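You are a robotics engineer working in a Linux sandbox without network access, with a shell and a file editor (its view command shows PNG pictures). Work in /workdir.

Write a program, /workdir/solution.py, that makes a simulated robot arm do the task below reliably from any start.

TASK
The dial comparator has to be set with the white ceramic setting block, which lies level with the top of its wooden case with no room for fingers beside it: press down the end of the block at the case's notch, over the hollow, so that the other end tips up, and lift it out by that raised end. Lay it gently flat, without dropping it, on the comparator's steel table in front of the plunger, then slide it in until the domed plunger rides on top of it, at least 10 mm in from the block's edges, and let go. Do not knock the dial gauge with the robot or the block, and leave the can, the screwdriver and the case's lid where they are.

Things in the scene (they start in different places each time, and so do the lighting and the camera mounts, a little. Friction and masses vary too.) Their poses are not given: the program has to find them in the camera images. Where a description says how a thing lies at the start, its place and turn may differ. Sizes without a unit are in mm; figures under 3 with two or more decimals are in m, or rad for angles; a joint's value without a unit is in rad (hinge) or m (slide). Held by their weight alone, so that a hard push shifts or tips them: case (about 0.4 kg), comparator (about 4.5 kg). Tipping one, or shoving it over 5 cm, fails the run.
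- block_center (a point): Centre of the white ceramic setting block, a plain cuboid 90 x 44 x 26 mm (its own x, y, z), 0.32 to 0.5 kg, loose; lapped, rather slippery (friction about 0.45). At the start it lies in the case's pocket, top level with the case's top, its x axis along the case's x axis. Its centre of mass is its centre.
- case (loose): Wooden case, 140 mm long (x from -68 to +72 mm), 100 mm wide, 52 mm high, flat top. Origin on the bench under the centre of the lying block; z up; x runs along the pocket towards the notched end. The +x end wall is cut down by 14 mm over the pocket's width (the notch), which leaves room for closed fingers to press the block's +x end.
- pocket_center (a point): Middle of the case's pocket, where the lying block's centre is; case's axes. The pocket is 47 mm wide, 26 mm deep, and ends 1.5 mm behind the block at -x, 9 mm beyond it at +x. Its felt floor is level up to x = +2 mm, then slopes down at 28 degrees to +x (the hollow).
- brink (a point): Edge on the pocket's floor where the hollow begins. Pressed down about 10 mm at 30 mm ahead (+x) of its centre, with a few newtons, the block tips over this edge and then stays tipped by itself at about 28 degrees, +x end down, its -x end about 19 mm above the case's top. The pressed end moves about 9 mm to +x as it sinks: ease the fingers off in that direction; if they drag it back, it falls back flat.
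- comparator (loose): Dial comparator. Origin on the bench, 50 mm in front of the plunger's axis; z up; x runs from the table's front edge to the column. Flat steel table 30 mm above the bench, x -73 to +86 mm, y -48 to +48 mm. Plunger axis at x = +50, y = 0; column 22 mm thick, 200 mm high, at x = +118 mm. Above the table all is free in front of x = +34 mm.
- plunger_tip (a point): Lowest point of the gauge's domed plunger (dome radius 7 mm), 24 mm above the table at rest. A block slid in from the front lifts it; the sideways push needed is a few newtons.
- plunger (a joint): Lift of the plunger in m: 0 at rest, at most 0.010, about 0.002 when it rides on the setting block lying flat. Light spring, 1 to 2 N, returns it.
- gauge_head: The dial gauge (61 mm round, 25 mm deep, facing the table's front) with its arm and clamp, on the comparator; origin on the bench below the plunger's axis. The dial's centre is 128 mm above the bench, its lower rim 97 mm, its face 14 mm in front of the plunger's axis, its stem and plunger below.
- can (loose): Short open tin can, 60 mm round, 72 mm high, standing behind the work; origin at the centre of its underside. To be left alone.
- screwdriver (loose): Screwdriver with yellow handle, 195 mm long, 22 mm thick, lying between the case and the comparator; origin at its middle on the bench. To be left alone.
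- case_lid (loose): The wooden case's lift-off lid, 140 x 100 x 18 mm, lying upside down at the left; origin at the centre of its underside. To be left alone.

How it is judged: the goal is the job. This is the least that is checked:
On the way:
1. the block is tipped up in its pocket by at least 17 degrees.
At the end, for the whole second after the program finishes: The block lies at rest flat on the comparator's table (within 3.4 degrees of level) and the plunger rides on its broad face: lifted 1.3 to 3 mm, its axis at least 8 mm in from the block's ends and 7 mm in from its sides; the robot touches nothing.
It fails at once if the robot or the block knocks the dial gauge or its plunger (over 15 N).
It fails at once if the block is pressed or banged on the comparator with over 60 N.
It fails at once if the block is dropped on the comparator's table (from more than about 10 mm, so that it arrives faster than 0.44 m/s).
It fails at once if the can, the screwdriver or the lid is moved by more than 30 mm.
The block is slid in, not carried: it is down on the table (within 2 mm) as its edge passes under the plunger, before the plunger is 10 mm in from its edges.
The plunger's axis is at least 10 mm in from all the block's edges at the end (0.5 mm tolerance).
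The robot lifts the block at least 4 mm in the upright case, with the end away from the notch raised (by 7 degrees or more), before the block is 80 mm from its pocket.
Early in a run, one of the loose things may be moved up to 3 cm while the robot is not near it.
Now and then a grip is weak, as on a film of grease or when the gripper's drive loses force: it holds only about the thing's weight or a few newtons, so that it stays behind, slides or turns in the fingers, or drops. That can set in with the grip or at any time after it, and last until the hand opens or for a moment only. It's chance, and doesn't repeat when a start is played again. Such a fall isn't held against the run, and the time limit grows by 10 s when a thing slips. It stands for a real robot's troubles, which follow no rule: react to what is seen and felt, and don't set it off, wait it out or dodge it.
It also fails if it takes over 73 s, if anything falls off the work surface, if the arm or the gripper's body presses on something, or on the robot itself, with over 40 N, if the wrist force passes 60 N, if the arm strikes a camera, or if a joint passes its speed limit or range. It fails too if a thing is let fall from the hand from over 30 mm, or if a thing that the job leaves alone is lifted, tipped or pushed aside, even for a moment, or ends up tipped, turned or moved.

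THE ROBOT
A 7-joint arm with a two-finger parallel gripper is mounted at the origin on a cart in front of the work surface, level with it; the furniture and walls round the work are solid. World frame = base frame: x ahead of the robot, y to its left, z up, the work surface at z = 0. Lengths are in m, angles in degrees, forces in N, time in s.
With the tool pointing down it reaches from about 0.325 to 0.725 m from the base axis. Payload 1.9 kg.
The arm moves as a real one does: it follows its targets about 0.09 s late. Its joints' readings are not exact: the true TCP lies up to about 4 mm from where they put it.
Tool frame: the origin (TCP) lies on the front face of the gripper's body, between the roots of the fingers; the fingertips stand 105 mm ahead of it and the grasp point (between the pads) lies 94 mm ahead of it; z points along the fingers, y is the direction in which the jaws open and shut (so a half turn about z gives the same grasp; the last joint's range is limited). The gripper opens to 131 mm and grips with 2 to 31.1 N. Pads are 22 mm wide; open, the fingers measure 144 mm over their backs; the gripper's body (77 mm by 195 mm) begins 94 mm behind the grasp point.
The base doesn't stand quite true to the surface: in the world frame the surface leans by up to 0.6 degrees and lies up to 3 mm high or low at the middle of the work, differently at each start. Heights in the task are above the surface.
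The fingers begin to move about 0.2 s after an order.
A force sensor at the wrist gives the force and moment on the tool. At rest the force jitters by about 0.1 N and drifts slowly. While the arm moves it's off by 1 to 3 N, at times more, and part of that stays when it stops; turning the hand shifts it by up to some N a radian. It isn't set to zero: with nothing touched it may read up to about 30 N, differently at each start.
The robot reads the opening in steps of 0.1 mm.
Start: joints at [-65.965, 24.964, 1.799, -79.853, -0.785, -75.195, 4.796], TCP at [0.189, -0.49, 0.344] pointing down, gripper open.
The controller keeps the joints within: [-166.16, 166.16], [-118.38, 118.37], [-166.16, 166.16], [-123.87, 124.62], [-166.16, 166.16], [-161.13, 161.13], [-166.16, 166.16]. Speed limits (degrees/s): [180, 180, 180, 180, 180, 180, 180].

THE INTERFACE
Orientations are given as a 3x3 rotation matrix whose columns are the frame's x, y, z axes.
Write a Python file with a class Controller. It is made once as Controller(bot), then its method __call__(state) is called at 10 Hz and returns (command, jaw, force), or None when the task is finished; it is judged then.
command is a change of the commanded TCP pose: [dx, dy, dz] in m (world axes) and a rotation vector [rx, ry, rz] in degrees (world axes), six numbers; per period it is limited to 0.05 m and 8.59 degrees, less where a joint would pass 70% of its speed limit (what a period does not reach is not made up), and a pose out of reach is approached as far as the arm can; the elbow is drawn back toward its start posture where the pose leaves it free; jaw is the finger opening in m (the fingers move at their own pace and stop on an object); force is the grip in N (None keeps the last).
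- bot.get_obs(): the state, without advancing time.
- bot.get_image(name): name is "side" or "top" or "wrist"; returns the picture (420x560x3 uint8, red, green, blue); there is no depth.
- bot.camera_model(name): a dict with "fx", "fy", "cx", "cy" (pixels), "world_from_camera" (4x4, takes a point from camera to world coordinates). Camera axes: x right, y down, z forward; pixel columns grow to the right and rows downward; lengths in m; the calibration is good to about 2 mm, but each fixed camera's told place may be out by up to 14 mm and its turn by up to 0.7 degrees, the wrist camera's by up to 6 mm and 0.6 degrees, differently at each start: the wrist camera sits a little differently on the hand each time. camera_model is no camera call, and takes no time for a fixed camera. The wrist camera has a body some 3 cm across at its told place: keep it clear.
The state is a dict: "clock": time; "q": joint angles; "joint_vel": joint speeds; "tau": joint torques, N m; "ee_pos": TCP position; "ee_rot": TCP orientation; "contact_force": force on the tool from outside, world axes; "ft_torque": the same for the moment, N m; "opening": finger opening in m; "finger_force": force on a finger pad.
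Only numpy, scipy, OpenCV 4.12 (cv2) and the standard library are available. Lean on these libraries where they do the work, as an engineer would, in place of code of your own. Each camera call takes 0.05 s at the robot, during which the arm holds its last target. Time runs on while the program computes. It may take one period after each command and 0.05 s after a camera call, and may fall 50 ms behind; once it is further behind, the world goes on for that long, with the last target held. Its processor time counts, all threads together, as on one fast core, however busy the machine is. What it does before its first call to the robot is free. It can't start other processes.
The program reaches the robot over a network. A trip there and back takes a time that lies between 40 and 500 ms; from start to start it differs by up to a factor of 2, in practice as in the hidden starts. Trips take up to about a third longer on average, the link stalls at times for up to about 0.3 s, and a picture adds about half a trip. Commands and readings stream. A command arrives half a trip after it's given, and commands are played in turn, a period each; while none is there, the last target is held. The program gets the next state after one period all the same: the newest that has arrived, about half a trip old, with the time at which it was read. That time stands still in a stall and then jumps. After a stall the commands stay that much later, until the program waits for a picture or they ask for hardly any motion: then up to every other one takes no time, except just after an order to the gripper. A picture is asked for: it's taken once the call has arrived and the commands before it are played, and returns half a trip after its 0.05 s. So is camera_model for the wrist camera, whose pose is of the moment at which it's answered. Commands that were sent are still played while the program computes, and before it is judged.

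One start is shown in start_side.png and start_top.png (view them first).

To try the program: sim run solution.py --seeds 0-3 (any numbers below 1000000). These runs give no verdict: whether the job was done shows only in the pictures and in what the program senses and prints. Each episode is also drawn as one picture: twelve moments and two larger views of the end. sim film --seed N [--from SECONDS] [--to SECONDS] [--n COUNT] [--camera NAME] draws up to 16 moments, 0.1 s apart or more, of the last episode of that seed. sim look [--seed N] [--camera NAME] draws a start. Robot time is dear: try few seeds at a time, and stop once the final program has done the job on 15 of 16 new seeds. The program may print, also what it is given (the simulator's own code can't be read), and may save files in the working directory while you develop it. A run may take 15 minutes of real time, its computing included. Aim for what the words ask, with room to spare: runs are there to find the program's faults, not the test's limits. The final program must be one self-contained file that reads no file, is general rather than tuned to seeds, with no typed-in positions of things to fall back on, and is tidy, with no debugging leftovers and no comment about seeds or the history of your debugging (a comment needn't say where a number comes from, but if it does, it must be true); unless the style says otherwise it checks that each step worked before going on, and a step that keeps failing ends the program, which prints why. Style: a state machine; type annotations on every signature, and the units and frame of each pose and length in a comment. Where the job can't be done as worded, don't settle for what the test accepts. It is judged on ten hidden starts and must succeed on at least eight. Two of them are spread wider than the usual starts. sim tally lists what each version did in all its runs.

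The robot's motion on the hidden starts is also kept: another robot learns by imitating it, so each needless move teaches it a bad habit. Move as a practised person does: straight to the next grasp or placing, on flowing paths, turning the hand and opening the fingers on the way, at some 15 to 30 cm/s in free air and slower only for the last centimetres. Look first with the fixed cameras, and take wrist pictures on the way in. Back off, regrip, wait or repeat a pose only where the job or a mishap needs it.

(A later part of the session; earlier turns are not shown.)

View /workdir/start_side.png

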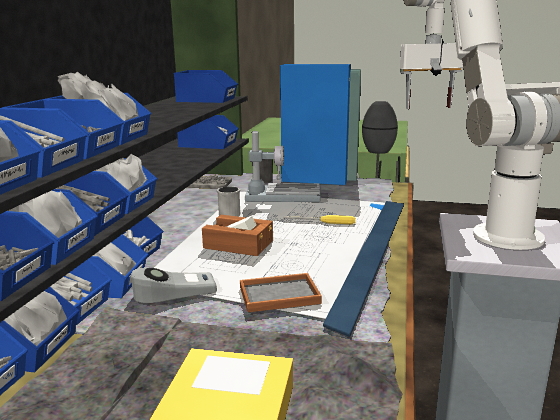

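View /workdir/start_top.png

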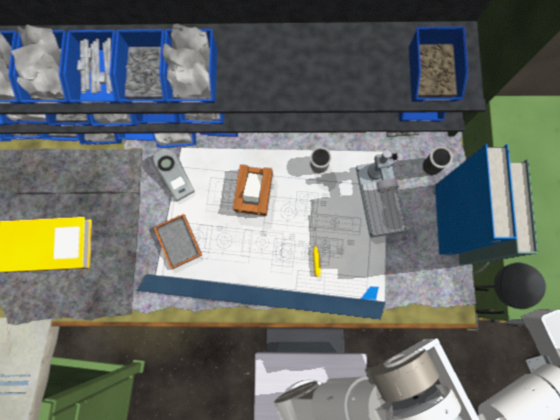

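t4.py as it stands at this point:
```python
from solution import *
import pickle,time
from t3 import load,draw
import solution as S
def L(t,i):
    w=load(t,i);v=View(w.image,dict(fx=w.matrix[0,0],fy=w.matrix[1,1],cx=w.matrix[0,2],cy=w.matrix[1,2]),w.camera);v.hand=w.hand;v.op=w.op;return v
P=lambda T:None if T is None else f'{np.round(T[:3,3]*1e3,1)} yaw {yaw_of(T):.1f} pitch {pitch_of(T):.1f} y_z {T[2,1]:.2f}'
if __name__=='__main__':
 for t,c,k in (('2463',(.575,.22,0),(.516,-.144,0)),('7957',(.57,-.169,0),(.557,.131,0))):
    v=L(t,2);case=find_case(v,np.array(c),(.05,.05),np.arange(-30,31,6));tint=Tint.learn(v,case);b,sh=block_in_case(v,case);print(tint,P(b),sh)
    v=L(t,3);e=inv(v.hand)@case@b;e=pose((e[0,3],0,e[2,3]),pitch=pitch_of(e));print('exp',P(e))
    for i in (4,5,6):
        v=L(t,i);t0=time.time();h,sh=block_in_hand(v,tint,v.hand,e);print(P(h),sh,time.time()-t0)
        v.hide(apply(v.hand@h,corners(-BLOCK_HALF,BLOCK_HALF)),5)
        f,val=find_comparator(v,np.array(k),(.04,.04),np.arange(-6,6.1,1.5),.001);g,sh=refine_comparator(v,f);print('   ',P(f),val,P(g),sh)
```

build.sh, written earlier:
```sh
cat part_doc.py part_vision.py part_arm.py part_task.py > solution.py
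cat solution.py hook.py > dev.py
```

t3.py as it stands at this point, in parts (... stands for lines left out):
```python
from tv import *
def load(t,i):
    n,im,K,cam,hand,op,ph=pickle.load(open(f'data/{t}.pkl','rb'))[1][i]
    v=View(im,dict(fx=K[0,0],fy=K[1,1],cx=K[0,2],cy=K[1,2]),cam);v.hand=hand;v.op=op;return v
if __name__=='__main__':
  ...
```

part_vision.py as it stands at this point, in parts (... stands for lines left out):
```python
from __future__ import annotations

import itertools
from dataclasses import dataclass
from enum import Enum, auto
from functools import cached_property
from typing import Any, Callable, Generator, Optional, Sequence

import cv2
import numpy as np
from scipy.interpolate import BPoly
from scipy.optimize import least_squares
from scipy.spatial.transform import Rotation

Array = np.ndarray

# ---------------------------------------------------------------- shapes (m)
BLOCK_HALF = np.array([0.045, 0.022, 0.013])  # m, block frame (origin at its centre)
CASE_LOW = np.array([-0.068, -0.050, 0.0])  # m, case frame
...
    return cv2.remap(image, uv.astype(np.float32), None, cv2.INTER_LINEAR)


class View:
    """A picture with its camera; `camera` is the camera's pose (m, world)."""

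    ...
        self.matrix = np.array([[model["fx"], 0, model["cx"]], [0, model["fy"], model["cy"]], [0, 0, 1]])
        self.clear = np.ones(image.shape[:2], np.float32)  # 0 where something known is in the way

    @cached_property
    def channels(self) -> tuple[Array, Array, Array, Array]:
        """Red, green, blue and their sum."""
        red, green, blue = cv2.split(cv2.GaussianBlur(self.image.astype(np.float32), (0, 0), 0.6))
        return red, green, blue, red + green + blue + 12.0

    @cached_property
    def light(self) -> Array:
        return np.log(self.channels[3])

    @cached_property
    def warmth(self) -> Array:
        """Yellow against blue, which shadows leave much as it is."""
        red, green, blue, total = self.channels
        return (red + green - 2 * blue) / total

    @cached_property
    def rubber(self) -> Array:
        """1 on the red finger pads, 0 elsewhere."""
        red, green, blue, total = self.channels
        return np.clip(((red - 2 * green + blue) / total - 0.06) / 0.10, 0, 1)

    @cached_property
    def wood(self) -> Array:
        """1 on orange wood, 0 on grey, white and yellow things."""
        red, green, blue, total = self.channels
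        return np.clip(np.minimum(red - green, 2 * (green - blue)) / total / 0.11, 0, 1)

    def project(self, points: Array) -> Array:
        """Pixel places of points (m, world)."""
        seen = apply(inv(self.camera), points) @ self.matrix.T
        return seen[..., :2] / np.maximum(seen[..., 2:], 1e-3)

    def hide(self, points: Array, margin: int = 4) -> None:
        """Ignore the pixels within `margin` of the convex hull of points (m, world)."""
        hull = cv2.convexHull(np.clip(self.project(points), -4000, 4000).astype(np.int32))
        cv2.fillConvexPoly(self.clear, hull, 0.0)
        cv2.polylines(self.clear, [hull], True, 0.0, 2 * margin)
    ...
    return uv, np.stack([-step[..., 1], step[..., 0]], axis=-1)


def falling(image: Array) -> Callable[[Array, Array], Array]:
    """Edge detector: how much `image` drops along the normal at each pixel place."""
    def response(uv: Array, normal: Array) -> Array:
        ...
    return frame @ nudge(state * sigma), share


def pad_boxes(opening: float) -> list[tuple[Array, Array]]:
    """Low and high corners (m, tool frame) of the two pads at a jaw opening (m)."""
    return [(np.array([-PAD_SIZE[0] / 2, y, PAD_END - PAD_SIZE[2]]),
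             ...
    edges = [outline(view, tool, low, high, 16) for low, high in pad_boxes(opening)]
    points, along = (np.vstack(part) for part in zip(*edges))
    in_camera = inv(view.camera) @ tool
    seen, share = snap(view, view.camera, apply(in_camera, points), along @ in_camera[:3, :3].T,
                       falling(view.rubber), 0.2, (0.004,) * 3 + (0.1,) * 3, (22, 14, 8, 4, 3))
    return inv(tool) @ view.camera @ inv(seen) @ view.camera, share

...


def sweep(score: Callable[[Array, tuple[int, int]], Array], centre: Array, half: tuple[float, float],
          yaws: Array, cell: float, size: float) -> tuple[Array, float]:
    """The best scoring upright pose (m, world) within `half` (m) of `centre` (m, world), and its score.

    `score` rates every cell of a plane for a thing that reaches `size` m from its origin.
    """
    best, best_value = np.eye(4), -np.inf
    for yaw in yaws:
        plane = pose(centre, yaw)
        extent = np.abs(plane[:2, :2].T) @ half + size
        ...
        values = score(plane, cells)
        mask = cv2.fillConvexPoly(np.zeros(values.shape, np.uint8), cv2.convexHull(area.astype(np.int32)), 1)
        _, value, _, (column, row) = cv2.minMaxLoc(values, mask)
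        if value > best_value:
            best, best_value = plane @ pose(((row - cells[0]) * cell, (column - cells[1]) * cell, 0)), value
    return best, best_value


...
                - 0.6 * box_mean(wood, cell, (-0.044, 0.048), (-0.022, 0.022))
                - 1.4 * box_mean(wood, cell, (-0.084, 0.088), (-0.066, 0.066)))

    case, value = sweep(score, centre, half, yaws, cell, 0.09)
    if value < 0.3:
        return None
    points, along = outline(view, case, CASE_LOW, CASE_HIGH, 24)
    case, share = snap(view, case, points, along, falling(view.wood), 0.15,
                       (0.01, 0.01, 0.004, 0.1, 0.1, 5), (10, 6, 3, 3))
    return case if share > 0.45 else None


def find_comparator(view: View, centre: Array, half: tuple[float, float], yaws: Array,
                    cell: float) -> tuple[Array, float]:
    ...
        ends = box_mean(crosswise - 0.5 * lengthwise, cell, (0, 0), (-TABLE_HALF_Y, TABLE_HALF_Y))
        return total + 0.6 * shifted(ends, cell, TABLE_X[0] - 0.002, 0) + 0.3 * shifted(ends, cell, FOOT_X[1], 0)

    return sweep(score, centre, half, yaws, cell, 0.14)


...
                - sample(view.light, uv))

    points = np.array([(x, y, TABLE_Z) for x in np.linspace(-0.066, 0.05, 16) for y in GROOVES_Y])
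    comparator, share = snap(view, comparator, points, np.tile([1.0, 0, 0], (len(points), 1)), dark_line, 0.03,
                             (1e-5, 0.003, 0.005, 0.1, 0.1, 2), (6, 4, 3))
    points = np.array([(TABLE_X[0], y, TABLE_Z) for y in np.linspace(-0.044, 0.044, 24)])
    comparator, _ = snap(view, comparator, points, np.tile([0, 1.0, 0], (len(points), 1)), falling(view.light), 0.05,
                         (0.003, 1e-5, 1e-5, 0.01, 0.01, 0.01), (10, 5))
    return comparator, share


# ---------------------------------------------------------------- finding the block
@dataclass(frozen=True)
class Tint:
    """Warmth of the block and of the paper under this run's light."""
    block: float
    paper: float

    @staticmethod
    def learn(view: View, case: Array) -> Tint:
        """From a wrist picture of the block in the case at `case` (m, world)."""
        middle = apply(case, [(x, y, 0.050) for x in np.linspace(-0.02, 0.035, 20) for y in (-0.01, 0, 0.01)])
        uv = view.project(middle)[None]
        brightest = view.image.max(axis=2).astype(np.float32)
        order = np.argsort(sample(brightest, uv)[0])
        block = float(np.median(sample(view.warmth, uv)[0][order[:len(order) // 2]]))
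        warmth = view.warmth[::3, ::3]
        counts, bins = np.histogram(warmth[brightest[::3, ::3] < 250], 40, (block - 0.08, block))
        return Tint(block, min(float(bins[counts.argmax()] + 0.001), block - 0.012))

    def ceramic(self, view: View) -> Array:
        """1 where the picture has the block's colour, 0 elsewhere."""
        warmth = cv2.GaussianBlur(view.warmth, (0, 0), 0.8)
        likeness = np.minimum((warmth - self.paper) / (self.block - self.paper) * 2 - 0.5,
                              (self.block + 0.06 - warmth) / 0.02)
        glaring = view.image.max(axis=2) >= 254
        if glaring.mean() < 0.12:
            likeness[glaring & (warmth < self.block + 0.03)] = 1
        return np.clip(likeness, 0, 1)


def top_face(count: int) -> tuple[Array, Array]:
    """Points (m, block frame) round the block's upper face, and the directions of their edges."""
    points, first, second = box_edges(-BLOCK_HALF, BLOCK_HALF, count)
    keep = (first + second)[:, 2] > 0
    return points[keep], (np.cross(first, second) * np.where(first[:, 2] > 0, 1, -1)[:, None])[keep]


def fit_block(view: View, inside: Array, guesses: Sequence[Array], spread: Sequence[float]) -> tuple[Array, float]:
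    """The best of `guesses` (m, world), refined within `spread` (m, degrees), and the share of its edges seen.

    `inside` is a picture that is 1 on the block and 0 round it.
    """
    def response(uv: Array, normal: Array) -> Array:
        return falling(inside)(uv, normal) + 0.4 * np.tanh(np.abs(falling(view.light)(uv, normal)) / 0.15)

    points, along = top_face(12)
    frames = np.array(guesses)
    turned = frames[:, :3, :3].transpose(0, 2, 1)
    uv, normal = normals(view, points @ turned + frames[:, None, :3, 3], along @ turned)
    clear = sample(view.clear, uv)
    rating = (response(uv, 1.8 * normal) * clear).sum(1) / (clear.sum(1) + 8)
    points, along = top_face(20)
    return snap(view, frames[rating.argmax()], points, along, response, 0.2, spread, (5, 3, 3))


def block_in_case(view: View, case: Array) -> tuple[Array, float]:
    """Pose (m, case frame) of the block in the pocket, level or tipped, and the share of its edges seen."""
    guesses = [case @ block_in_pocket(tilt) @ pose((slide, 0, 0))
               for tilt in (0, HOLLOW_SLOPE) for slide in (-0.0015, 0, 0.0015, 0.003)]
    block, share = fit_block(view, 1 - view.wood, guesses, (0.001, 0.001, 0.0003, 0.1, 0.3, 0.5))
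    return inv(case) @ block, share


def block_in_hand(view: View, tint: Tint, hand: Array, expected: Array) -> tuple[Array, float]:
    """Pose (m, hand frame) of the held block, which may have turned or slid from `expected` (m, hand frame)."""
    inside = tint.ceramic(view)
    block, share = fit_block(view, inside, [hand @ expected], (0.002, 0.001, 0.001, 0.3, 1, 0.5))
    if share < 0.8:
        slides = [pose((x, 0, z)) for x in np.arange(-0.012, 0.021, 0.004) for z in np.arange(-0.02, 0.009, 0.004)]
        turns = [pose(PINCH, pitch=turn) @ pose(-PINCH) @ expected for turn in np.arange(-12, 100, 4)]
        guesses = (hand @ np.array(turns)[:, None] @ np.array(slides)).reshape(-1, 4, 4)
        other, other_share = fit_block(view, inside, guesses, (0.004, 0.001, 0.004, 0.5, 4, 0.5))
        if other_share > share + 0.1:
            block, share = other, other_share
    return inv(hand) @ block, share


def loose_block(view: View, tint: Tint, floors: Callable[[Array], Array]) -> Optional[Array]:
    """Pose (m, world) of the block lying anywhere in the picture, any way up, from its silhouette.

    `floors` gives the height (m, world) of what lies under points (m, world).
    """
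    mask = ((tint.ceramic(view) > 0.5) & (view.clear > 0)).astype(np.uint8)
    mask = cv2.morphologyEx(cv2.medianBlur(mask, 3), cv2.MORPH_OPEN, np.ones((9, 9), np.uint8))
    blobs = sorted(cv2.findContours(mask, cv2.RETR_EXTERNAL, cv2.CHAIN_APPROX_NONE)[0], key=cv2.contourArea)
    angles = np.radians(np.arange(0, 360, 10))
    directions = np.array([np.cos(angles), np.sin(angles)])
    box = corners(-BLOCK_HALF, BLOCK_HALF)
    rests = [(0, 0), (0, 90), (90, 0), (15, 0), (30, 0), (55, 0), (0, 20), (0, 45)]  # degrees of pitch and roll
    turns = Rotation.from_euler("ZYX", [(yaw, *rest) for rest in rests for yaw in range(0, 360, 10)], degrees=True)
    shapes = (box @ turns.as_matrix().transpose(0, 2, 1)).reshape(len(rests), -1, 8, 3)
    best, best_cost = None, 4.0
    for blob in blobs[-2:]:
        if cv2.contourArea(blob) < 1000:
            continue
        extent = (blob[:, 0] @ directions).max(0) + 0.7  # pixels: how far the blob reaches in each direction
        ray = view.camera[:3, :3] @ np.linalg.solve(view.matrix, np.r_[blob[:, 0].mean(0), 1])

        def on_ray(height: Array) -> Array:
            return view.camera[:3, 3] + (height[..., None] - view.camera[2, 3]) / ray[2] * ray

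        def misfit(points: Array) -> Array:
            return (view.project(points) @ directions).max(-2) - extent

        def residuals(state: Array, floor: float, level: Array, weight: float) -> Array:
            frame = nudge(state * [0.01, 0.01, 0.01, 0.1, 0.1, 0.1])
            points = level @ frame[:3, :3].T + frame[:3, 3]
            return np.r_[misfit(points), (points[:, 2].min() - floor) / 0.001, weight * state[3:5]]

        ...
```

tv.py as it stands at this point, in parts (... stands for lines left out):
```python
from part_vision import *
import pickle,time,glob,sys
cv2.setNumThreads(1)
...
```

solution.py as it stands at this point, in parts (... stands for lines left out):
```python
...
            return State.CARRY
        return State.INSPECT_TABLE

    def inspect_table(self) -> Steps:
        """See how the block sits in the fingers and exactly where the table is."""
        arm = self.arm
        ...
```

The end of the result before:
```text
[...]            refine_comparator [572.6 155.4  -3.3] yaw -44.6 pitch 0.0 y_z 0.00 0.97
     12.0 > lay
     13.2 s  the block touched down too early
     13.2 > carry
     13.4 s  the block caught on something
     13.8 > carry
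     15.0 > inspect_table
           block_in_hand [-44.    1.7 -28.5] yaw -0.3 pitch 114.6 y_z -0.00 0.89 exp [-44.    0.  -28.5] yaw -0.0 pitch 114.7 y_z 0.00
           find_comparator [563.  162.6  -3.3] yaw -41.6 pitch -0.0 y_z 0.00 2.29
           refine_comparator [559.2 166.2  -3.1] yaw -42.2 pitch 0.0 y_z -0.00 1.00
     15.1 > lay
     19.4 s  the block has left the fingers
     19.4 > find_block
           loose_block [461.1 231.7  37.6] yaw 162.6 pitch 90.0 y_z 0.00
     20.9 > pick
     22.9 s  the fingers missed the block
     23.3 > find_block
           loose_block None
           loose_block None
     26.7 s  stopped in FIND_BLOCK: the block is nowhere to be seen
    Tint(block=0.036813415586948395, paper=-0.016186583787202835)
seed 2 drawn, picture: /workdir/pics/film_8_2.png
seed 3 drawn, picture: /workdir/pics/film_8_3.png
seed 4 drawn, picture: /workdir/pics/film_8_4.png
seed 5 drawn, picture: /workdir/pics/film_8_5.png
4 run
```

```bash
cd /workdir; cat > pv.py <<'E'
import sys,pickle,cv2,numpy as np
o=[]
for a in sys.argv[1:]:
    t,*idx=a.split(':');p=pickle.load(open(f'data/{t}.pkl','rb'))[1]
    for i in (map(int,idx[0].split(',')) if idx else range(2,len(p))):
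        im=p[i][1][...,::-1].copy();cv2.putText(im,f'{t}:{i} {p[i][6]}',(5,15),0,.5,(0,255,255));o.append(im)
while len(o)%3:o.append(o[0]*0)
cv2.imwrite('m.png',np.vstack([np.hstack(o[i:i+3]) for i in range(0,len(o),3)]))
E
python3 pv.py 4778:2,4 9309:2,4,5,6 2931:2,4,5,6,8,9; sim film --seed 5 --from 4 --to 23 --n 16 --camera side
```

View /workdir/m.png

```text
picture: /workdir/pics/part_0_5.png
```

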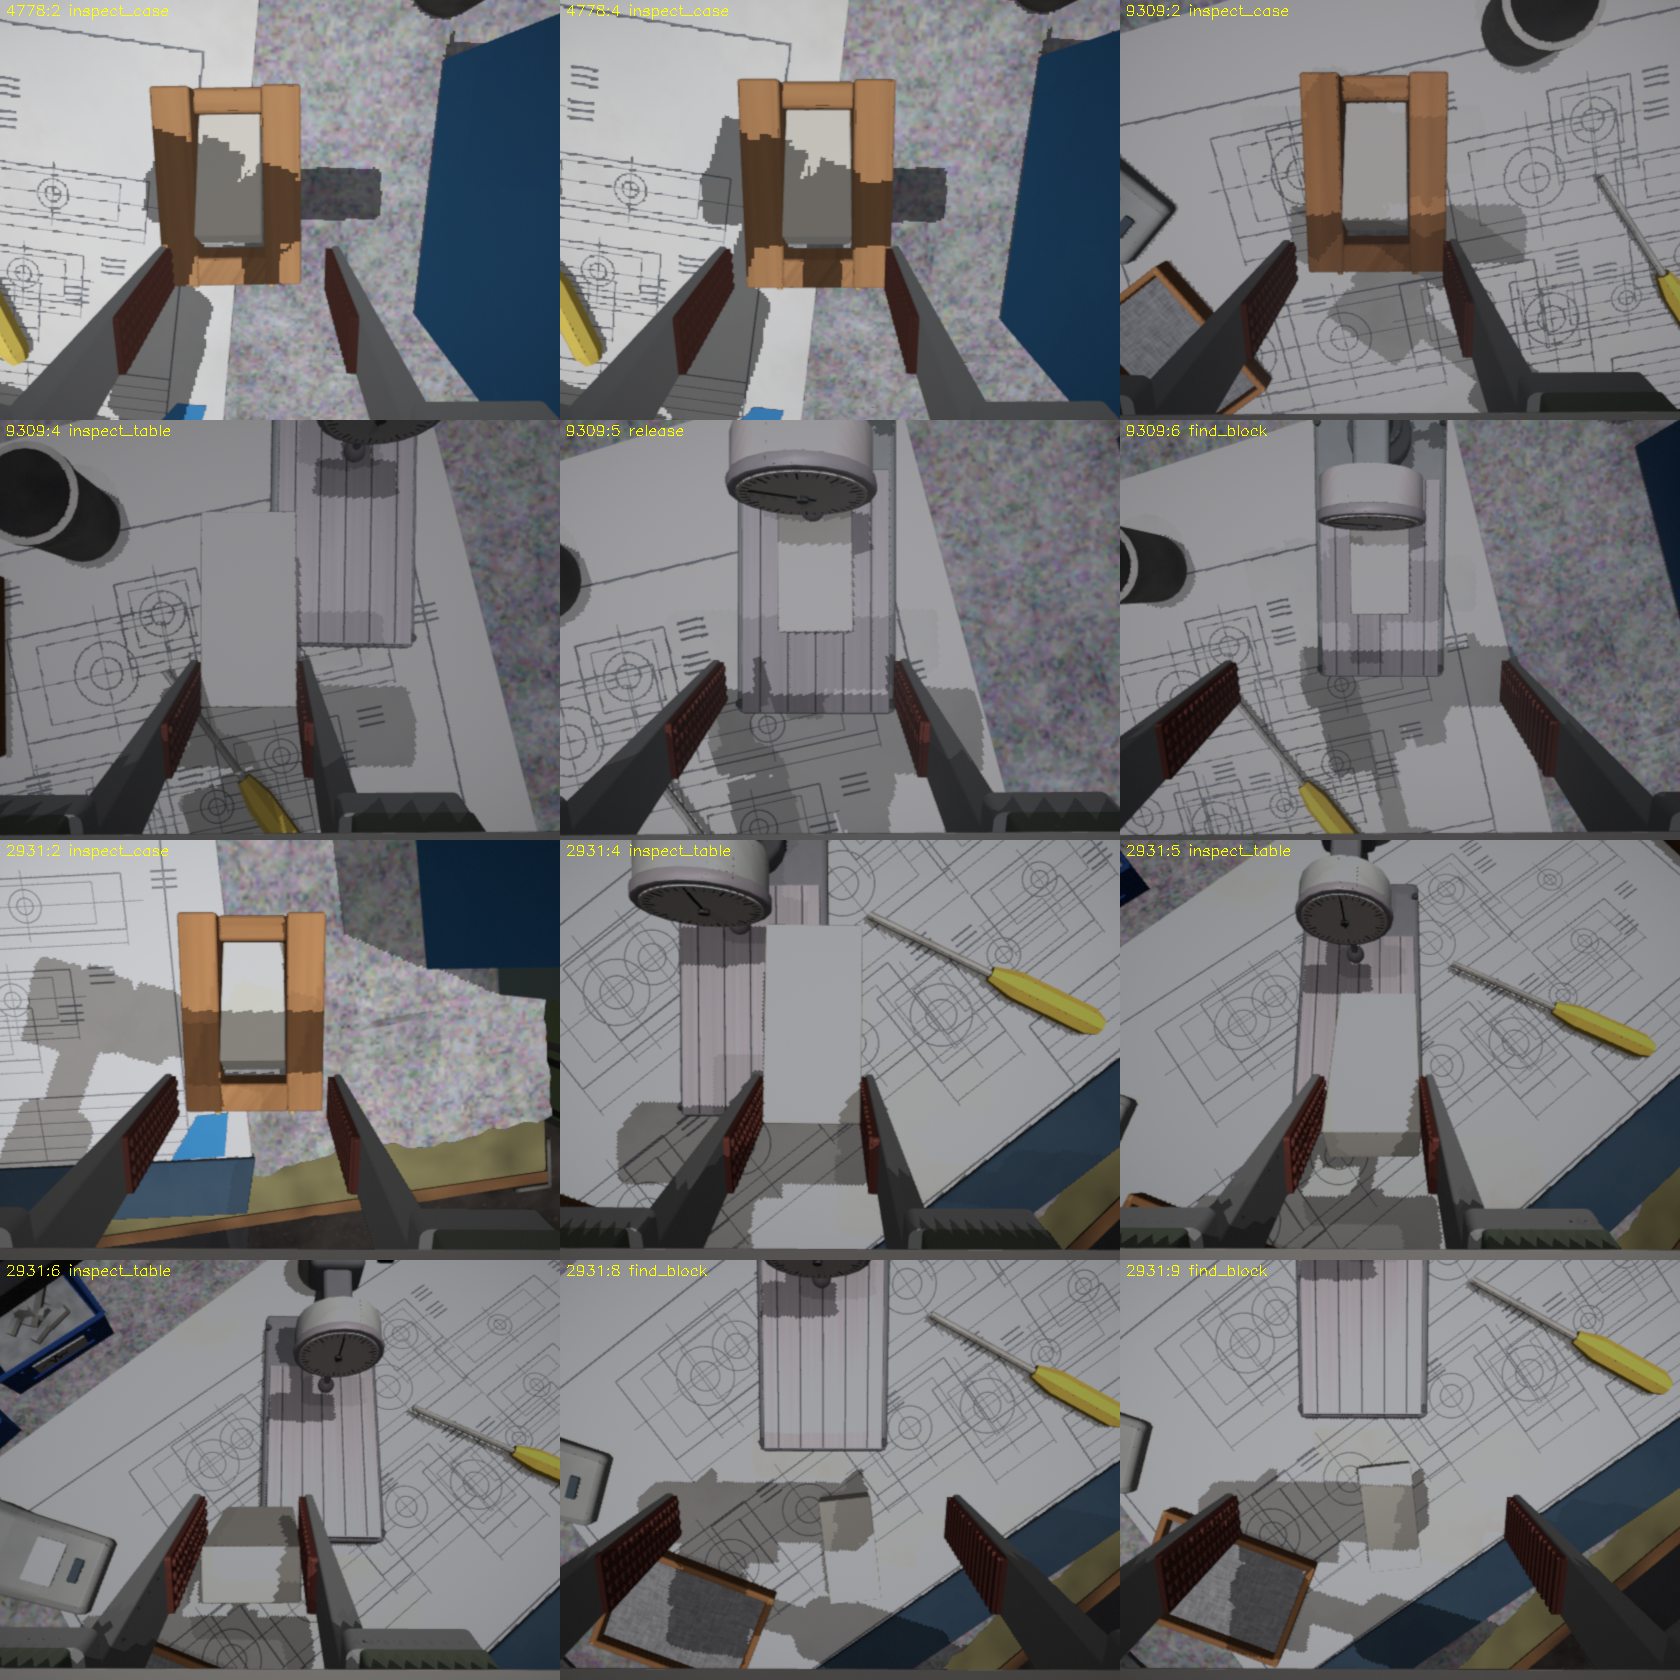

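```bash
cd /workdir; cat > t5.py <<'E'
from t4 import *
import sys
o=[]
for a in sys.argv[1:]:
    t,idx=a.split(':')
    for i in map(int,idx.split(',')):
        v=L(t,i);r,g,b,tot=v.channels;w=v.warmth;gr=(2*g-r-b)/tot
        f=lambda x,k:np.clip((x-np.median(x))*k+110,0,255).astype(np.uint8)
        o.append(np.hstack([f(w,2500),f(gr,4000),f(v.light-cv2.GaussianBlur(v.light,(0,0),3),2500)]))
cv2.imwrite('m.png',np.vstack(o))
E
python3 t5.py 9309:4,5 2931:4,8
```

View /workdir/m.png

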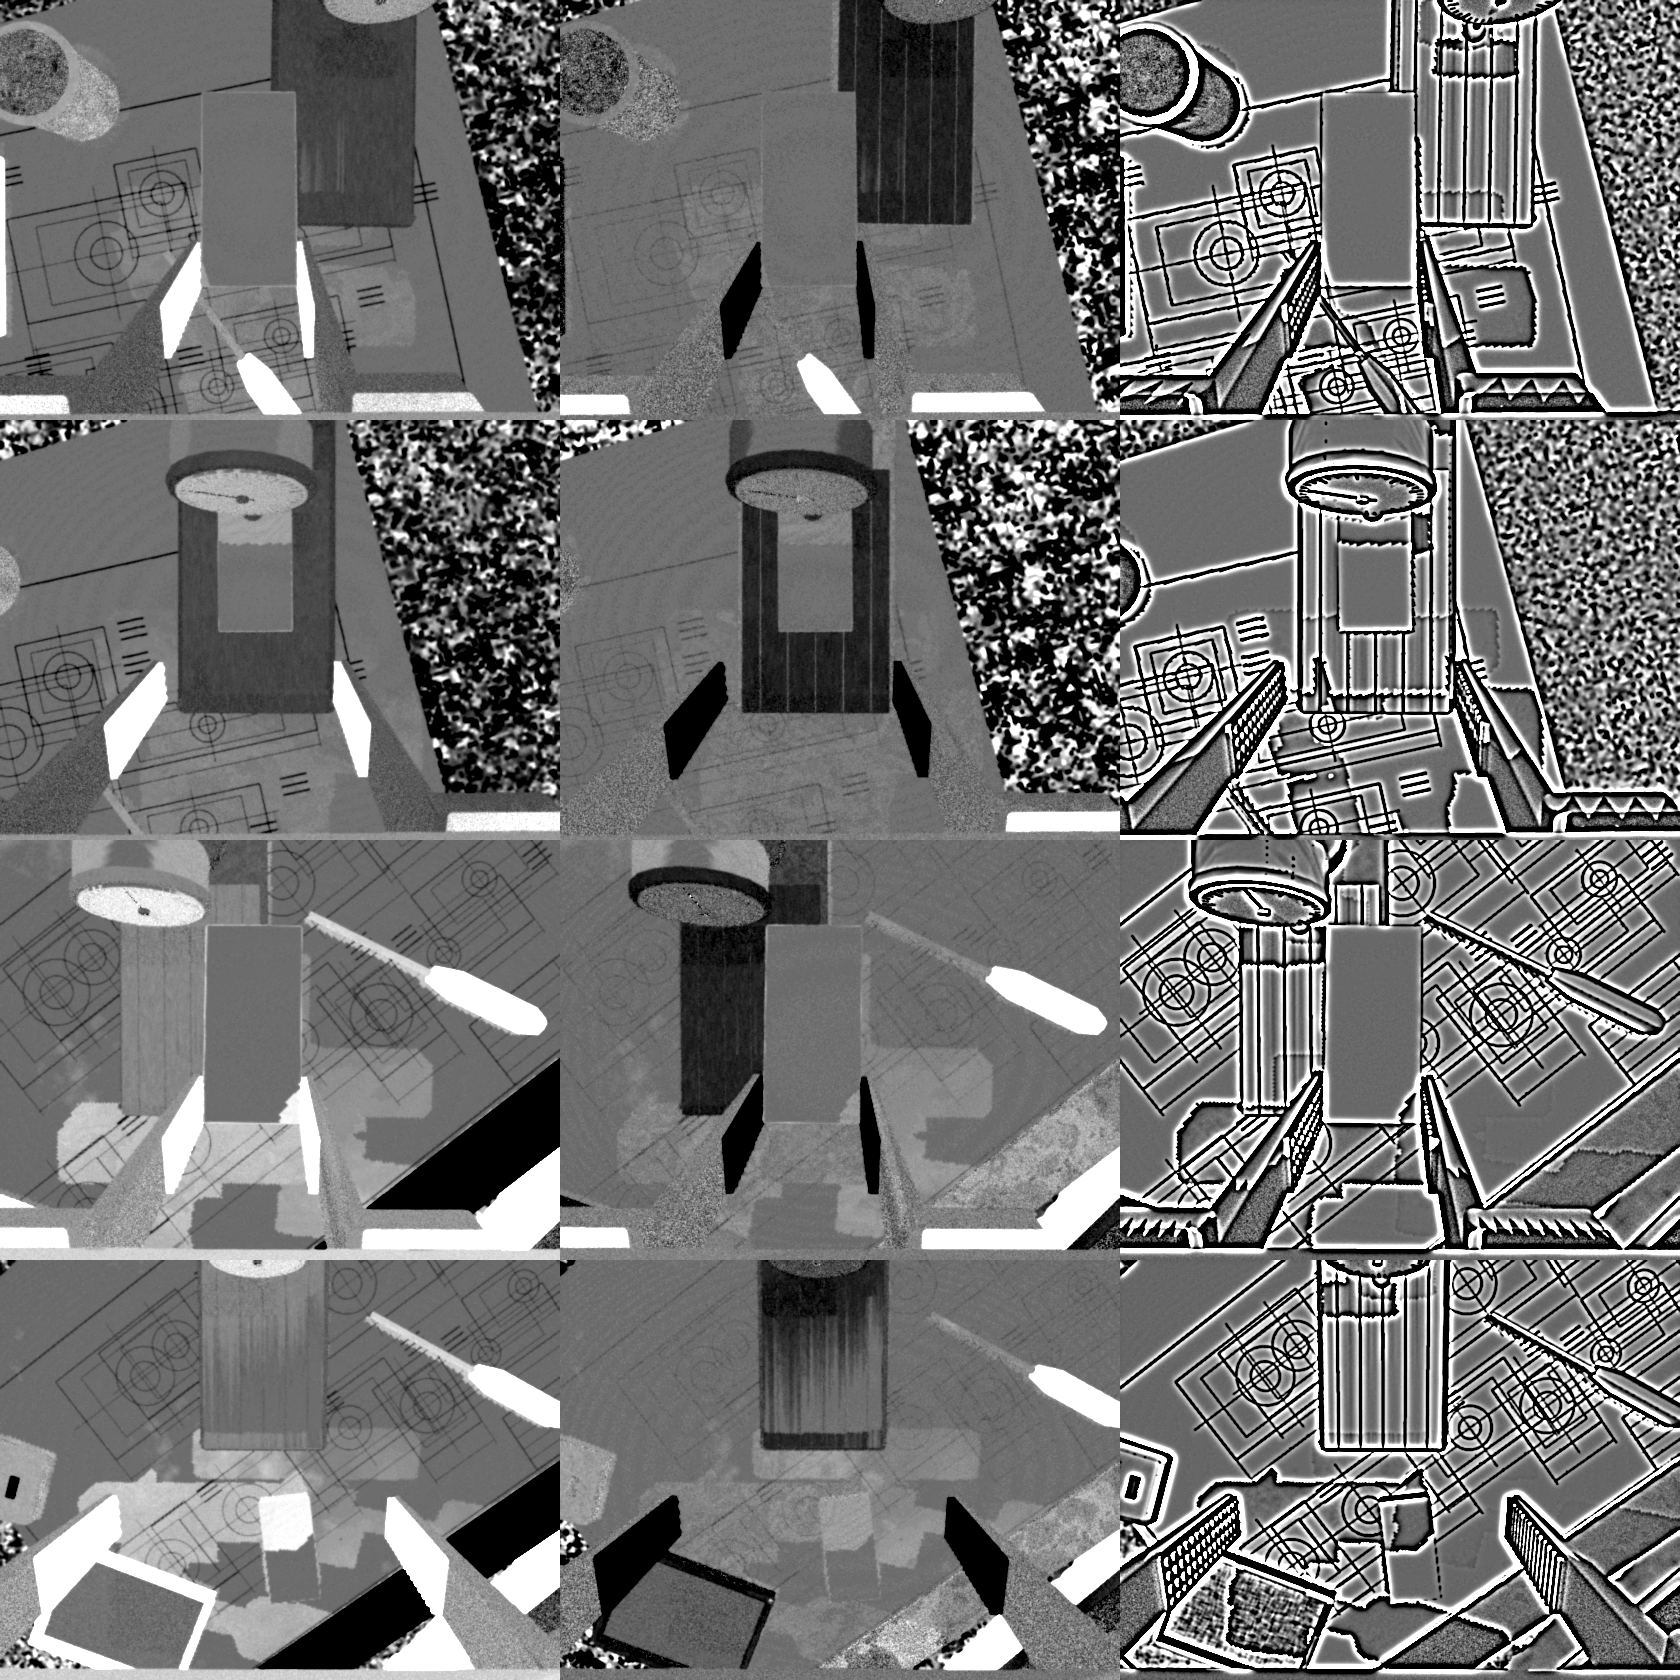

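```bash
cd /workdir; python3 - <<'E'
s=open('part_vision.py').read()
s=s.replace("from scipy.optimize import least_squares\n","").replace("from dataclasses import dataclass\n","")
# new view features
s=s.replace('''    def project(self''','''    @cached_property
    def grain(self) -> Array:
        """Direction of edges, even faint ones, as cosine and sine of twice the angle; printed lines are left out."""
        xx, xy, yy = np.zeros((3, *self.light.shape), np.float32)
        for image in (self.light / 0.012, self.warmth / 0.004):
            dx, dy = (cv2.Sobel(image, cv2.CV_32F, *order, scale=1 / 8) for order in ((1, 0), (0, 1)))
            xx, xy, yy = xx + dx * dx, xy + dx * dy, yy + dy * dy
        xx, xy, yy = (cv2.GaussianBlur(part, (0, 0), 1.0) for part in (xx, xy, yy))
        energy = xx + yy + 1e-6
        crest = np.sqrt(energy / cv2.dilate(energy, square(5)))
        ink = cv2.dilate(np.clip(dark_lines(self.warmth) / 0.01, 0, 1) * self.lines, square(3))
        weight = crest * (1 - ink) / (energy + 4 * np.median(energy[::4, ::4]).clip(0.01, 0.1))
        return cv2.merge([(xx - yy) * weight, 2 * xy * weight])

    @cached_property
    def lines(self) -> Array:
        """1 on thin dark lines, such as print and grooves."""
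        return np.clip(dark_lines(self.light) / 0.04 - 0.5, 0, 1)

    @cached_property
    def marks(self) -> Array:
        """1 on what can't be a face of the plain white block: lines, speckle and colour."""
        return np.maximum(self.lines, np.clip(np.abs(self.warmth - 0.04) / 0.04 - 3, 0, 1))

    def edge(self, uv: Array, normal: Array) -> Array:
        """Edge detector: up to 1 where an edge of either polarity lies across the normal at a pixel place."""
        grain = sample(self.grain, uv)
        x, y = np.moveaxis(normal, -1, 0)
        return grain[..., 0] * (x * x - y * y) + grain[..., 1] * 2 * x * y

    def project(self''')
s=s.replace('''class View:''','''def square(size: int) -> Array:
    return np.ones((size, size), np.uint8)


def dark_lines(image: Array) -> Array:
    return cv2.morphologyEx(image, cv2.MORPH_BLACKHAT, square(5))


class View:''')
s=s.replace("Array = np.ndarray\n","Array = np.ndarray\nDetector = Callable[[Array, Array], Array]  # edge strength at pixel places, across the given normals\n")
a=s.index("def falling(");b=s.index("def pad_boxes(")
s=s[:a]+'''def falling(image: Array) -> Detector:
    """Edge detector: how much `image` drops along the normal."""
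    def detector(uv: Array, normal: Array) -> Array:
        return sample(image, uv - normal) - sample(image, uv + normal)
    return detector


def falling_share(image: Array, least: float) -> Detector:
    """Like `falling`, but as a share of the nearby maximum (at least `least`), so that shade doesn't matter."""
    peak = np.maximum(cv2.dilate(image, square(9)), least)

    def detector(uv: Array, normal: Array) -> Array:
        return falling(image)(uv, normal) / np.maximum(sample(peak, uv), least)
    return detector


class Edges(NamedTuple):
    """Edges of a model that one picture should show."""
    view: View
    points: Array  # m, model frame
    along: Array  # unit directions, model frame
    detector: Detector
    floor: float  # least strength that counts as an edge


def match(edges: Edges, frame: Array, steps: Array, reach: int) -> tuple[Array, Array, Array, Array]:
    """Search `reach` pixels across each edge of a model at `frame` (m, world).

    Returns per point: the offset found (pixels), whether there was an edge, whether the point is in plain sight,
    and its offset's change for each of `steps` (m and rad, model frame).
    """
    view = edges.view
    uv, normal = normals(view, apply(frame, edges.points), edges.along @ frame[:3, :3].T)
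    offsets = np.arange(-reach, reach + 0.1, 0.5)
    line = uv[:, None] + offsets[:, None] * normal[:, None]
    clear = sample(view.clear, line) > 0.99
    strength = edges.detector(line, normal[:, None]) * clear
    best = np.argmax(strength * (1 - 0.5 * (offsets / reach) ** 2), axis=1)
    top = strength[np.arange(len(uv)), best]
    peak = np.clip(strength - 0.6 * top[:, None], 0, None) * (np.abs(offsets - offsets[best, None]) <= 1.5)
    slope = [((view.project(apply(frame @ nudge(step / 100), edges.points)) - uv) * normal).sum(1) for step in steps]
    return peak @ offsets / (peak.sum(1) + 1e-9), top > edges.floor, clear[:, len(offsets) // 2], 100 * np.array(slope).T


def snap(frame: Array, sightings: Sequence[Edges], spread: Sequence[float],
         reaches: Sequence[int]) -> tuple[Array, float]:
    """Refine `frame` (m, world) so that the model's edges fall on those in the pictures.

    `spread` is the prior's deviation along and about the frame's own axes (m, degrees); `reaches` are the
    search distances (pixels) of the rounds. Also returns the share of visible points that found their edge.
    """
    sigma = np.r_[spread[:3], np.radians(spread[3:])]
    state, share = np.zeros(6), 0.0
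    for reach in reaches:
        matches = [match(edges, frame @ nudge(state * sigma), np.diag(sigma), reach) for edges in sightings]
        miss, found, visible, slope = (np.concatenate(part) for part in zip(*matches))
        step = np.zeros(6)
        for width in (reach, reach / 2, reach / 4):
            weight = found / (1 + ((miss - slope @ step) / max(width, 0.7)) ** 2) ** 2
            step = np.linalg.solve(slope.T * weight @ slope + np.eye(6), slope.T * weight @ miss - state)
        state += step
        share = float((found & visible & (np.abs(miss - slope @ step) < 1.5)).sum() / max(visible.sum(), 12))
    return frame @ nudge(state * sigma), share


'''+s[b:]
s=s.replace("Generator, Optional","Generator, NamedTuple, Optional")
s=s.replace('''    seen, share = snap(view, view.camera, apply(in_camera, points), along @ in_camera[:3, :3].T,
                       falling(view.rubber), 0.2, (0.004,) * 3 + (0.1,) * 3, (22, 14, 8, 4, 3))''','''    pads = Edges(view, apply(in_camera, points), along @ in_camera[:3, :3].T, falling(view.rubber), 0.2)
    seen, share = snap(view.camera, [pads], (0.004,) * 3 + (0.1,) * 3, (22, 14, 8, 4, 3))''')
s=s.replace('''    points, along = outline(view, case, CASE_LOW, CASE_HIGH, 24)
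    case, share = snap(view, case, points, along, falling(view.wood), 0.15,
                       (0.01, 0.01, 0.004, 0.1, 0.1, 5), (10, 6, 3, 3))
''','''    points, along = outline(view, case, CASE_LOW, CASE_HIGH, 24)
    rough = Edges(view, points, along, falling(view.wood), 0.15)
    case, share = snap(case, [rough], (0.01, 0.01, 0.005, 0.1, 0.1, 5), (10, 6, 3))
    fine = Edges(view, points, along, falling_share(view.channels[0] - view.channels[2], 10), 0.15)
    case, _ = snap(case, [fine], (0.003, 0.003, 0.005, 0.05, 0.05, 1), (3, 3))
''')
s=s.replace('''cell: float, size: float) -> tuple[Array, float]:
    """The best scoring upright pose (m, world) within `half` (m) of `centre` (m, world), and its score.
''','''cell: float, size: float) -> list[tuple[Array, float]]:
    """For each yaw the best upright pose (m, world) within `half` (m) of `centre` (m, world); best score first.
''').replace("    best, best_value = np.eye(4), -np.inf\n","    found = []\n").replace('''        if value > best_value:
            best, best_value = plane @ pose(((row - cells[0]) * cell, (column - cells[1]) * cell, 0)), value
    return best, best_value''','''        found.append((plane @ pose(((row - cells[0]) * cell, (column - cells[1]) * cell, 0)), value))
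    return sorted(found, key=lambda entry: -entry[1])''').replace("cell, 0.09)","cell, 0.09)[0]").replace("cell, 0.14)","cell, 0.14)[0]")
s=s.replace('''    comparator, share = snap(view, comparator, points, np.tile([1.0, 0, 0], (len(points), 1)), dark_line, 0.03,
                             (1e-5, 0.003, 0.005, 0.1, 0.1, 2), (6, 4, 3))''','''    grooves = Edges(view, points, np.array([[1.0, 0, 0]]), dark_line, 0.03)
    comparator, share = snap(comparator, [grooves], (1e-5, 0.003, 0.005, 0.1, 0.1, 2), (6, 4, 3))''')
s=s.replace('''    comparator, _ = snap(view, comparator, points, np.tile([0, 1.0, 0], (len(points), 1)), falling(view.light), 0.05,
                         (0.003, 1e-5, 1e-5, 0.01, 0.01, 0.01), (10, 5))''','''    front = Edges(view, points, np.array([[0, 1.0, 0]]), falling(view.light), 0.05)
    comparator, _ = snap(comparator, [front], (0.003, 1e-5, 1e-5, 0.01, 0.01, 0.01), (10, 5))''')
a=s.index("# ---------------------------------------------------------------- finding the block")
s=s[:a]+'''# ---------------------------------------------------------------- finding the block
BLOCK_EDGES = box_edges(-BLOCK_HALF, BLOCK_HALF, 14)
BLOCK_INSIDE = np.array(list(itertools.product(np.linspace(-0.039, 0.039, 11), np.linspace(-0.017, 0.017, 7),
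                                               (-0.008, 0.008))))  # m, block frame


def facing(view: View, frames: Array) -> Array:
    """Which of the block's edge points the camera sees, for block poses `frames` (m, world)."""
    points, first, second = BLOCK_EDGES
    sight = (np.linalg.inv(frames) @ view.camera[:, 3])[..., None, :3] - points
    return ((sight * first).sum(-1) > 0) | ((sight * second).sum(-1) > 0)


def rate_block(view: View, frames: Array) -> Array:
    """How well the picture shows the block, sharp-edged and blank, at each of `frames` (m, world); at most 1."""
    points, first, second = BLOCK_EDGES
    turned, places = frames[:, :3, :3].transpose(0, 2, 1), frames[:, None, :3, 3]
    uv, normal = normals(view, points @ turned + places, np.cross(first, second) @ turned)
    shown = sample(view.clear, uv) * facing(view, frames)
    edges = (view.edge(uv, normal) * shown).sum(1) / (shown.sum(1) + 6)
    uv = view.project(BLOCK_INSIDE @ turned + places)
    shown = sample(view.clear, uv)
    return edges - 2 * (sample(view.marks, uv) * shown).sum(1) / (shown.sum(1) + 6)


def fit_block(views: Sequence[View], guesses: Sequence[Array], spread: Sequence[float],
              reaches: Sequence[int] = (5, 3, 3)) -> tuple[Array, float]:
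    """The best of `guesses` (m, world), refined within `spread` (m, degrees), and its rating."""
    points, first, second = BLOCK_EDGES
    block = guesses[int(np.argmax(sum(rate_block(view, np.array(guesses)) for view in views)))]
    sightings = []
    for view in views:
        shown = facing(view, block)
        sightings.append(Edges(view, points[shown], np.cross(first, second)[shown], view.edge, 0.35))
    block, _ = snap(block, sightings, spread, reaches)
    return block, float(np.mean([rate_block(view, block[None]) for view in views]))


def block_in_case(view: View, case: Array) -> tuple[Array, float]:
    """Pose (m, case frame) of the block in the pocket, level or tipped, and the share of its top's edges seen."""
    points, first, second = box_edges(-BLOCK_HALF, BLOCK_HALF, 20)
    on_top = (first + second)[:, 2] > 0
    along = np.cross(first, second) * np.where(first[:, 2] > 0, 1, -1)[:, None]
    top = Edges(view, points[on_top], along[on_top], falling_share(view.channels[2], 20), 0.12)
    # The fit is free to tilt, and the taper of the sides takes it to the true tilt from any of the starts.
    fits = [snap(case @ block_in_pocket(tilt), [top], (0.002, 0.001, 0.001, 0.2, 8, 0.5), (6, 4, 3, 3))
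            for tilt in (0, HOLLOW_SLOPE)]
    block, share = max(fits, key=lambda fit: fit[1])
    return inv(case) @ block, share


def block_in_hand(view: View, hand: Array, expected: Array) -> tuple[Array, float]:
    """Pose (m, hand frame) of the held block, which may have turned or slid from `expected` (m, hand frame)."""
    block, rating = fit_block([view], [hand @ expected], (0.002, 0.001, 0.001, 0.3, 1, 0.5))
    if rating < 0.6:
        slides = [pose((x, 0, z)) for x in np.arange(-0.008, 0.013, 0.004) for z in np.arange(-0.018, 0.007, 0.003)]
        turns = [pose(PINCH, pitch=turn) @ pose(-PINCH) @ expected
                 for turn in np.arange(-9, 96 - pitch_of(hand @ expected), 3)]
        guesses = (hand @ np.array(slides)[:, None] @ np.array(turns)).reshape(-1, 4, 4)
        other, other_rating = fit_block([view], guesses, (0.004, 0.001, 0.004, 0.5, 4, 0.5))
        if other_rating > rating + 0.12:
            block, rating = other, other_rating
    return inv(hand) @ block, rating


def blank_rectangles(view: View, centre: Array, half: tuple[float, float], face: Array) -> list[Array]:
    """Poses (m, world) of the two best blank, sharp-edged rectangles of half size `face` (m) at `centre`'s height."""
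    cell = 0.002  # m
    grain = cv2.GaussianBlur(view.grain * view.clear[..., None], (0, 0), 1.0)

    def score(plane: Array, cells: tuple[int, int]) -> Array:
        x, y = normals(view, plane[:3, 3], plane[:3, 0])[1]
        across = view.flatten(grain @ np.float32([x * x - y * y, 2 * x * y]), plane, cells, cell)
        sides = box_mean(across, cell, (-face[0], face[0]), (0, 0))
        ends = box_mean(-across, cell, (0, 0), (-face[1], face[1]))
        marks = box_mean(view.flatten(view.marks * view.clear, plane, cells, cell), cell,
                         (0.004 - face[0], face[0] - 0.004), (0.004 - face[1], face[1] - 0.004))
        return sum(0.3 * shifted(sides, cell, 0, side * face[1]) + 0.2 * shifted(ends, cell, side * face[0], 0)
                   for side in (-1, 1)) - 2 * marks

    found = [frame for frame, _ in sweep(score, centre, half, np.arange(-90, 90, 5), cell, 0.05)]
    return [found[0], *[frame for frame in found if np.linalg.norm(frame[:3, 3] - found[0][:3, 3]) > 0.02][:1]]


def loose_block(views: Sequence[View], areas: Sequence[tuple[Array, tuple[float, float]]]) -> tuple[Array, float]:
    """Pose (m, world) and rating of the block lying any way up in one of `areas`.

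    An area is a level surface, given by its centre (m, world) and its half size along x and y (m).
    """
    rests = [(0, 0), (0, 90), (90, 0), (14, 0), (28, 0)]  # degrees of pitch and roll; the last two lean on something
    fits = []
    for (centre, half), (pitch, roll) in itertools.product(areas, rests):
        lying = pose(pitch=pitch, roll=roll)
        height = apply(lying, corners(-BLOCK_HALF, BLOCK_HALF))[:, 2].max()  # m, of its centre
        up = int(np.abs(lying[2, :3]).argmax())
        rise = BLOCK_HALF[up] * abs(lying[2, up])  # m, from its centre to that of its upper face
        face = np.sort(np.delete(BLOCK_HALF * np.linalg.norm(lying[:2, :3], axis=0), up))[::-1]
        leaning = pitch % 90 > 0
        spread = (0.004, 0.004, 0.004, 5, 6, 4) if leaning else np.r_[
            np.where(np.arange(3) == up, 0.0015, 0.004), np.where(np.arange(3) == up, 4, 0.5)]
        for frame in blank_rectangles(views[-1], centre + (0, 0, height + rise), half, face):
            for turn in (0, 180) if leaning else (90 * (pitch == 90),):
                guess = frame @ pose(yaw=turn) @ lying @ pose(-np.eye(3)[up] * BLOCK_HALF[up] * np.sign(lying[2, up]))
                block, rating = fit_block(views, [guess], spread, (8, 5, 3, 3))
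                fits.append((block, rating - 0.03 * leaning))
    return max(fits, key=lambda fit: fit[1])
'''
s=s.replace("    # The fit is free to tilt, and the taper of the sides takes it to the true tilt from any of the starts.\n","")
open('part_vision.py','w').write(s)
E
sh build.sh; cat > t6.py <<'E'
from t4 import *
import glob
out=[]
for t,c in (('2463',(.575,.22,0)),('7957',(.57,-.169,0)),('6881',(.6,.22,0)),('4778',(.546,-.223,0)),('9309',(.605,.188,0)),('2931',(.423,-.24,0))):
    v=L(t,2);case=find_case(v,np.array(c),(.05,.05),np.arange(-30,31,6));b,sh=block_in_case(v,case);print(t,P(case),'|',P(b),sh)
    log,pics=pickle.load(open(f'data/{t}.pkl','rb'))
    i=4 if t in('2463','7957') else [k for k,p in enumerate(pics) if p[6]=='inspect_table'][0]
    v=L(t,i);t0=time.time();h,sh=block_in_hand(v,v.hand,pose((.032,0,-.014),pitch=16));print('   ',P(h),sh,time.time()-t0)
v=L('2931',5);h,sh=block_in_hand(v,v.hand,pose((.032,0,-.014),pitch=16));print(P(h),sh);d=v.image.copy();draw(d,v,v.hand@h,-BLOCK_HALF,BLOCK_HALF,(255,0,0));out.append(d)
v=L('2931',6);t0=time.time();h,sh=block_in_hand(v,v.hand,pose((.032,0,-.014),pitch=16));print(P(h),sh,time.time()-t0);d=v.image.copy();draw(d,v,v.hand@h,-BLOCK_HALF,BLOCK_HALF,(255,0,0));out.append(d)
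vs=[L('2931',8),L('2931',9)]
for u in (vs,vs[:1],vs[1:]):
    t0=time.time();b,r=loose_block(u,[(np.r_[vs[0].hand[:2,3],-.004],(.15,.15))]);print(P(b),r,time.time()-t0)
    v=u[-1];d=v.image.copy();draw(d,v,b,-BLOCK_HALF,BLOCK_HALF,(255,0,0));out.append(d)
v=vs[0];out.append(np.dstack([v.marks*255]+[np.linalg.norm(v.grain,axis=2)*255]*2).astype(np.uint8))
cv2.imwrite('m.png',np.vstack([np.hstack(out[:3]),np.hstack(out[3:])])[...,::-1])
E
sed -i 's/^from part_vision import \*/from solution import */' tv.py; python3 t6.py
```

View /workdir/m.png

```text
2463 [575.1 220.7  -4.5] yaw -19.0 pitch -0.0 y_z 0.00 | [ 7.3 -0.1 39.3] yaw 0.0 pitch 17.0 y_z 0.00 1.0
    [ 33.9  -0.3 -16.1] yaw -0.3 pitch 16.1 y_z -0.00 0.6093941454149773 0.018306493759155273
7957 [ 570.5 -169.4   -8.4] yaw 18.4 pitch 0.0 y_z 0.00 | [ 8. -0. 38.] yaw 0.1 pitch 27.8 y_z 0.00 1.0
    [ 33.4   0.3 -16.3] yaw -0.2 pitch 16.4 y_z -0.00 0.6787384438843219 0.013163566589355469
6881 [600.6 218.7  -5.5] yaw -16.4 pitch 0.0 y_z 0.00 | [ 7.3 -0.  39.2] yaw -0.1 pitch 16.8 y_z -0.00 1.0
    [ 31.6  -0.4 -13.2] yaw -0.4 pitch 16.0 y_z -0.00 0.7029176700523196 0.013818979263305664
4778 [ 546.5 -223.    -8.7] yaw 3.6 pitch -0.0 y_z -0.00 | [ 5.2 -0.5 39.7] yaw 0.3 pitch 19.2 y_z 0.00 0.8666666666666667
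    [ 29.8   0.  -14.3] yaw -0.3 pitch 16.2 y_z -0.00 0.528528746764212 0.08870387077331543
9309 [605.3 188.7  -4.2] yaw -16.3 pitch 0.0 y_z -0.00 | [ 8.5 -0.  38. ] yaw 0.0 pitch 28.7 y_z 0.00 1.0
    [ 30.3   0.4 -14.5] yaw 0.2 pitch 16.0 y_z 0.00 0.5452240674452309 0.07960247993469238
2931 [ 423.2 -240.2   -9.1] yaw -8.7 pitch 0.0 y_z -0.00 | [ 8.2 -0.  38.5] yaw 0.3 pitch 27.1 y_z 0.00 1.0
    [ 30.4  -0.5 -13.6] yaw -0.3 pitch 15.8 y_z -0.00 0.5792460464725826 0.0748453140258789
[  3.4  -0.1 -31. ] yaw -0.2 pitch 52.9 y_z -0.00 0.5914726586689444
[-27.4   0.3 -39.3] yaw 0.0 pitch 105.9 y_z -0.00 0.2907841402229722 0.09594869613647461
[427.4 254.3   8.3] yaw -35.2 pitch -0.0 y_z 0.00 0.3654395739316092 0.6201260089874268
[427.1 254.    8.7] yaw -34.7 pitch 0.0 y_z 0.00 0.42949501964815434 0.5684678554534912
[401.6 357.5  28.9] yaw 116.1 pitch 18.8 y_z -0.06 0.4289434252856863 0.5618767738342285
```

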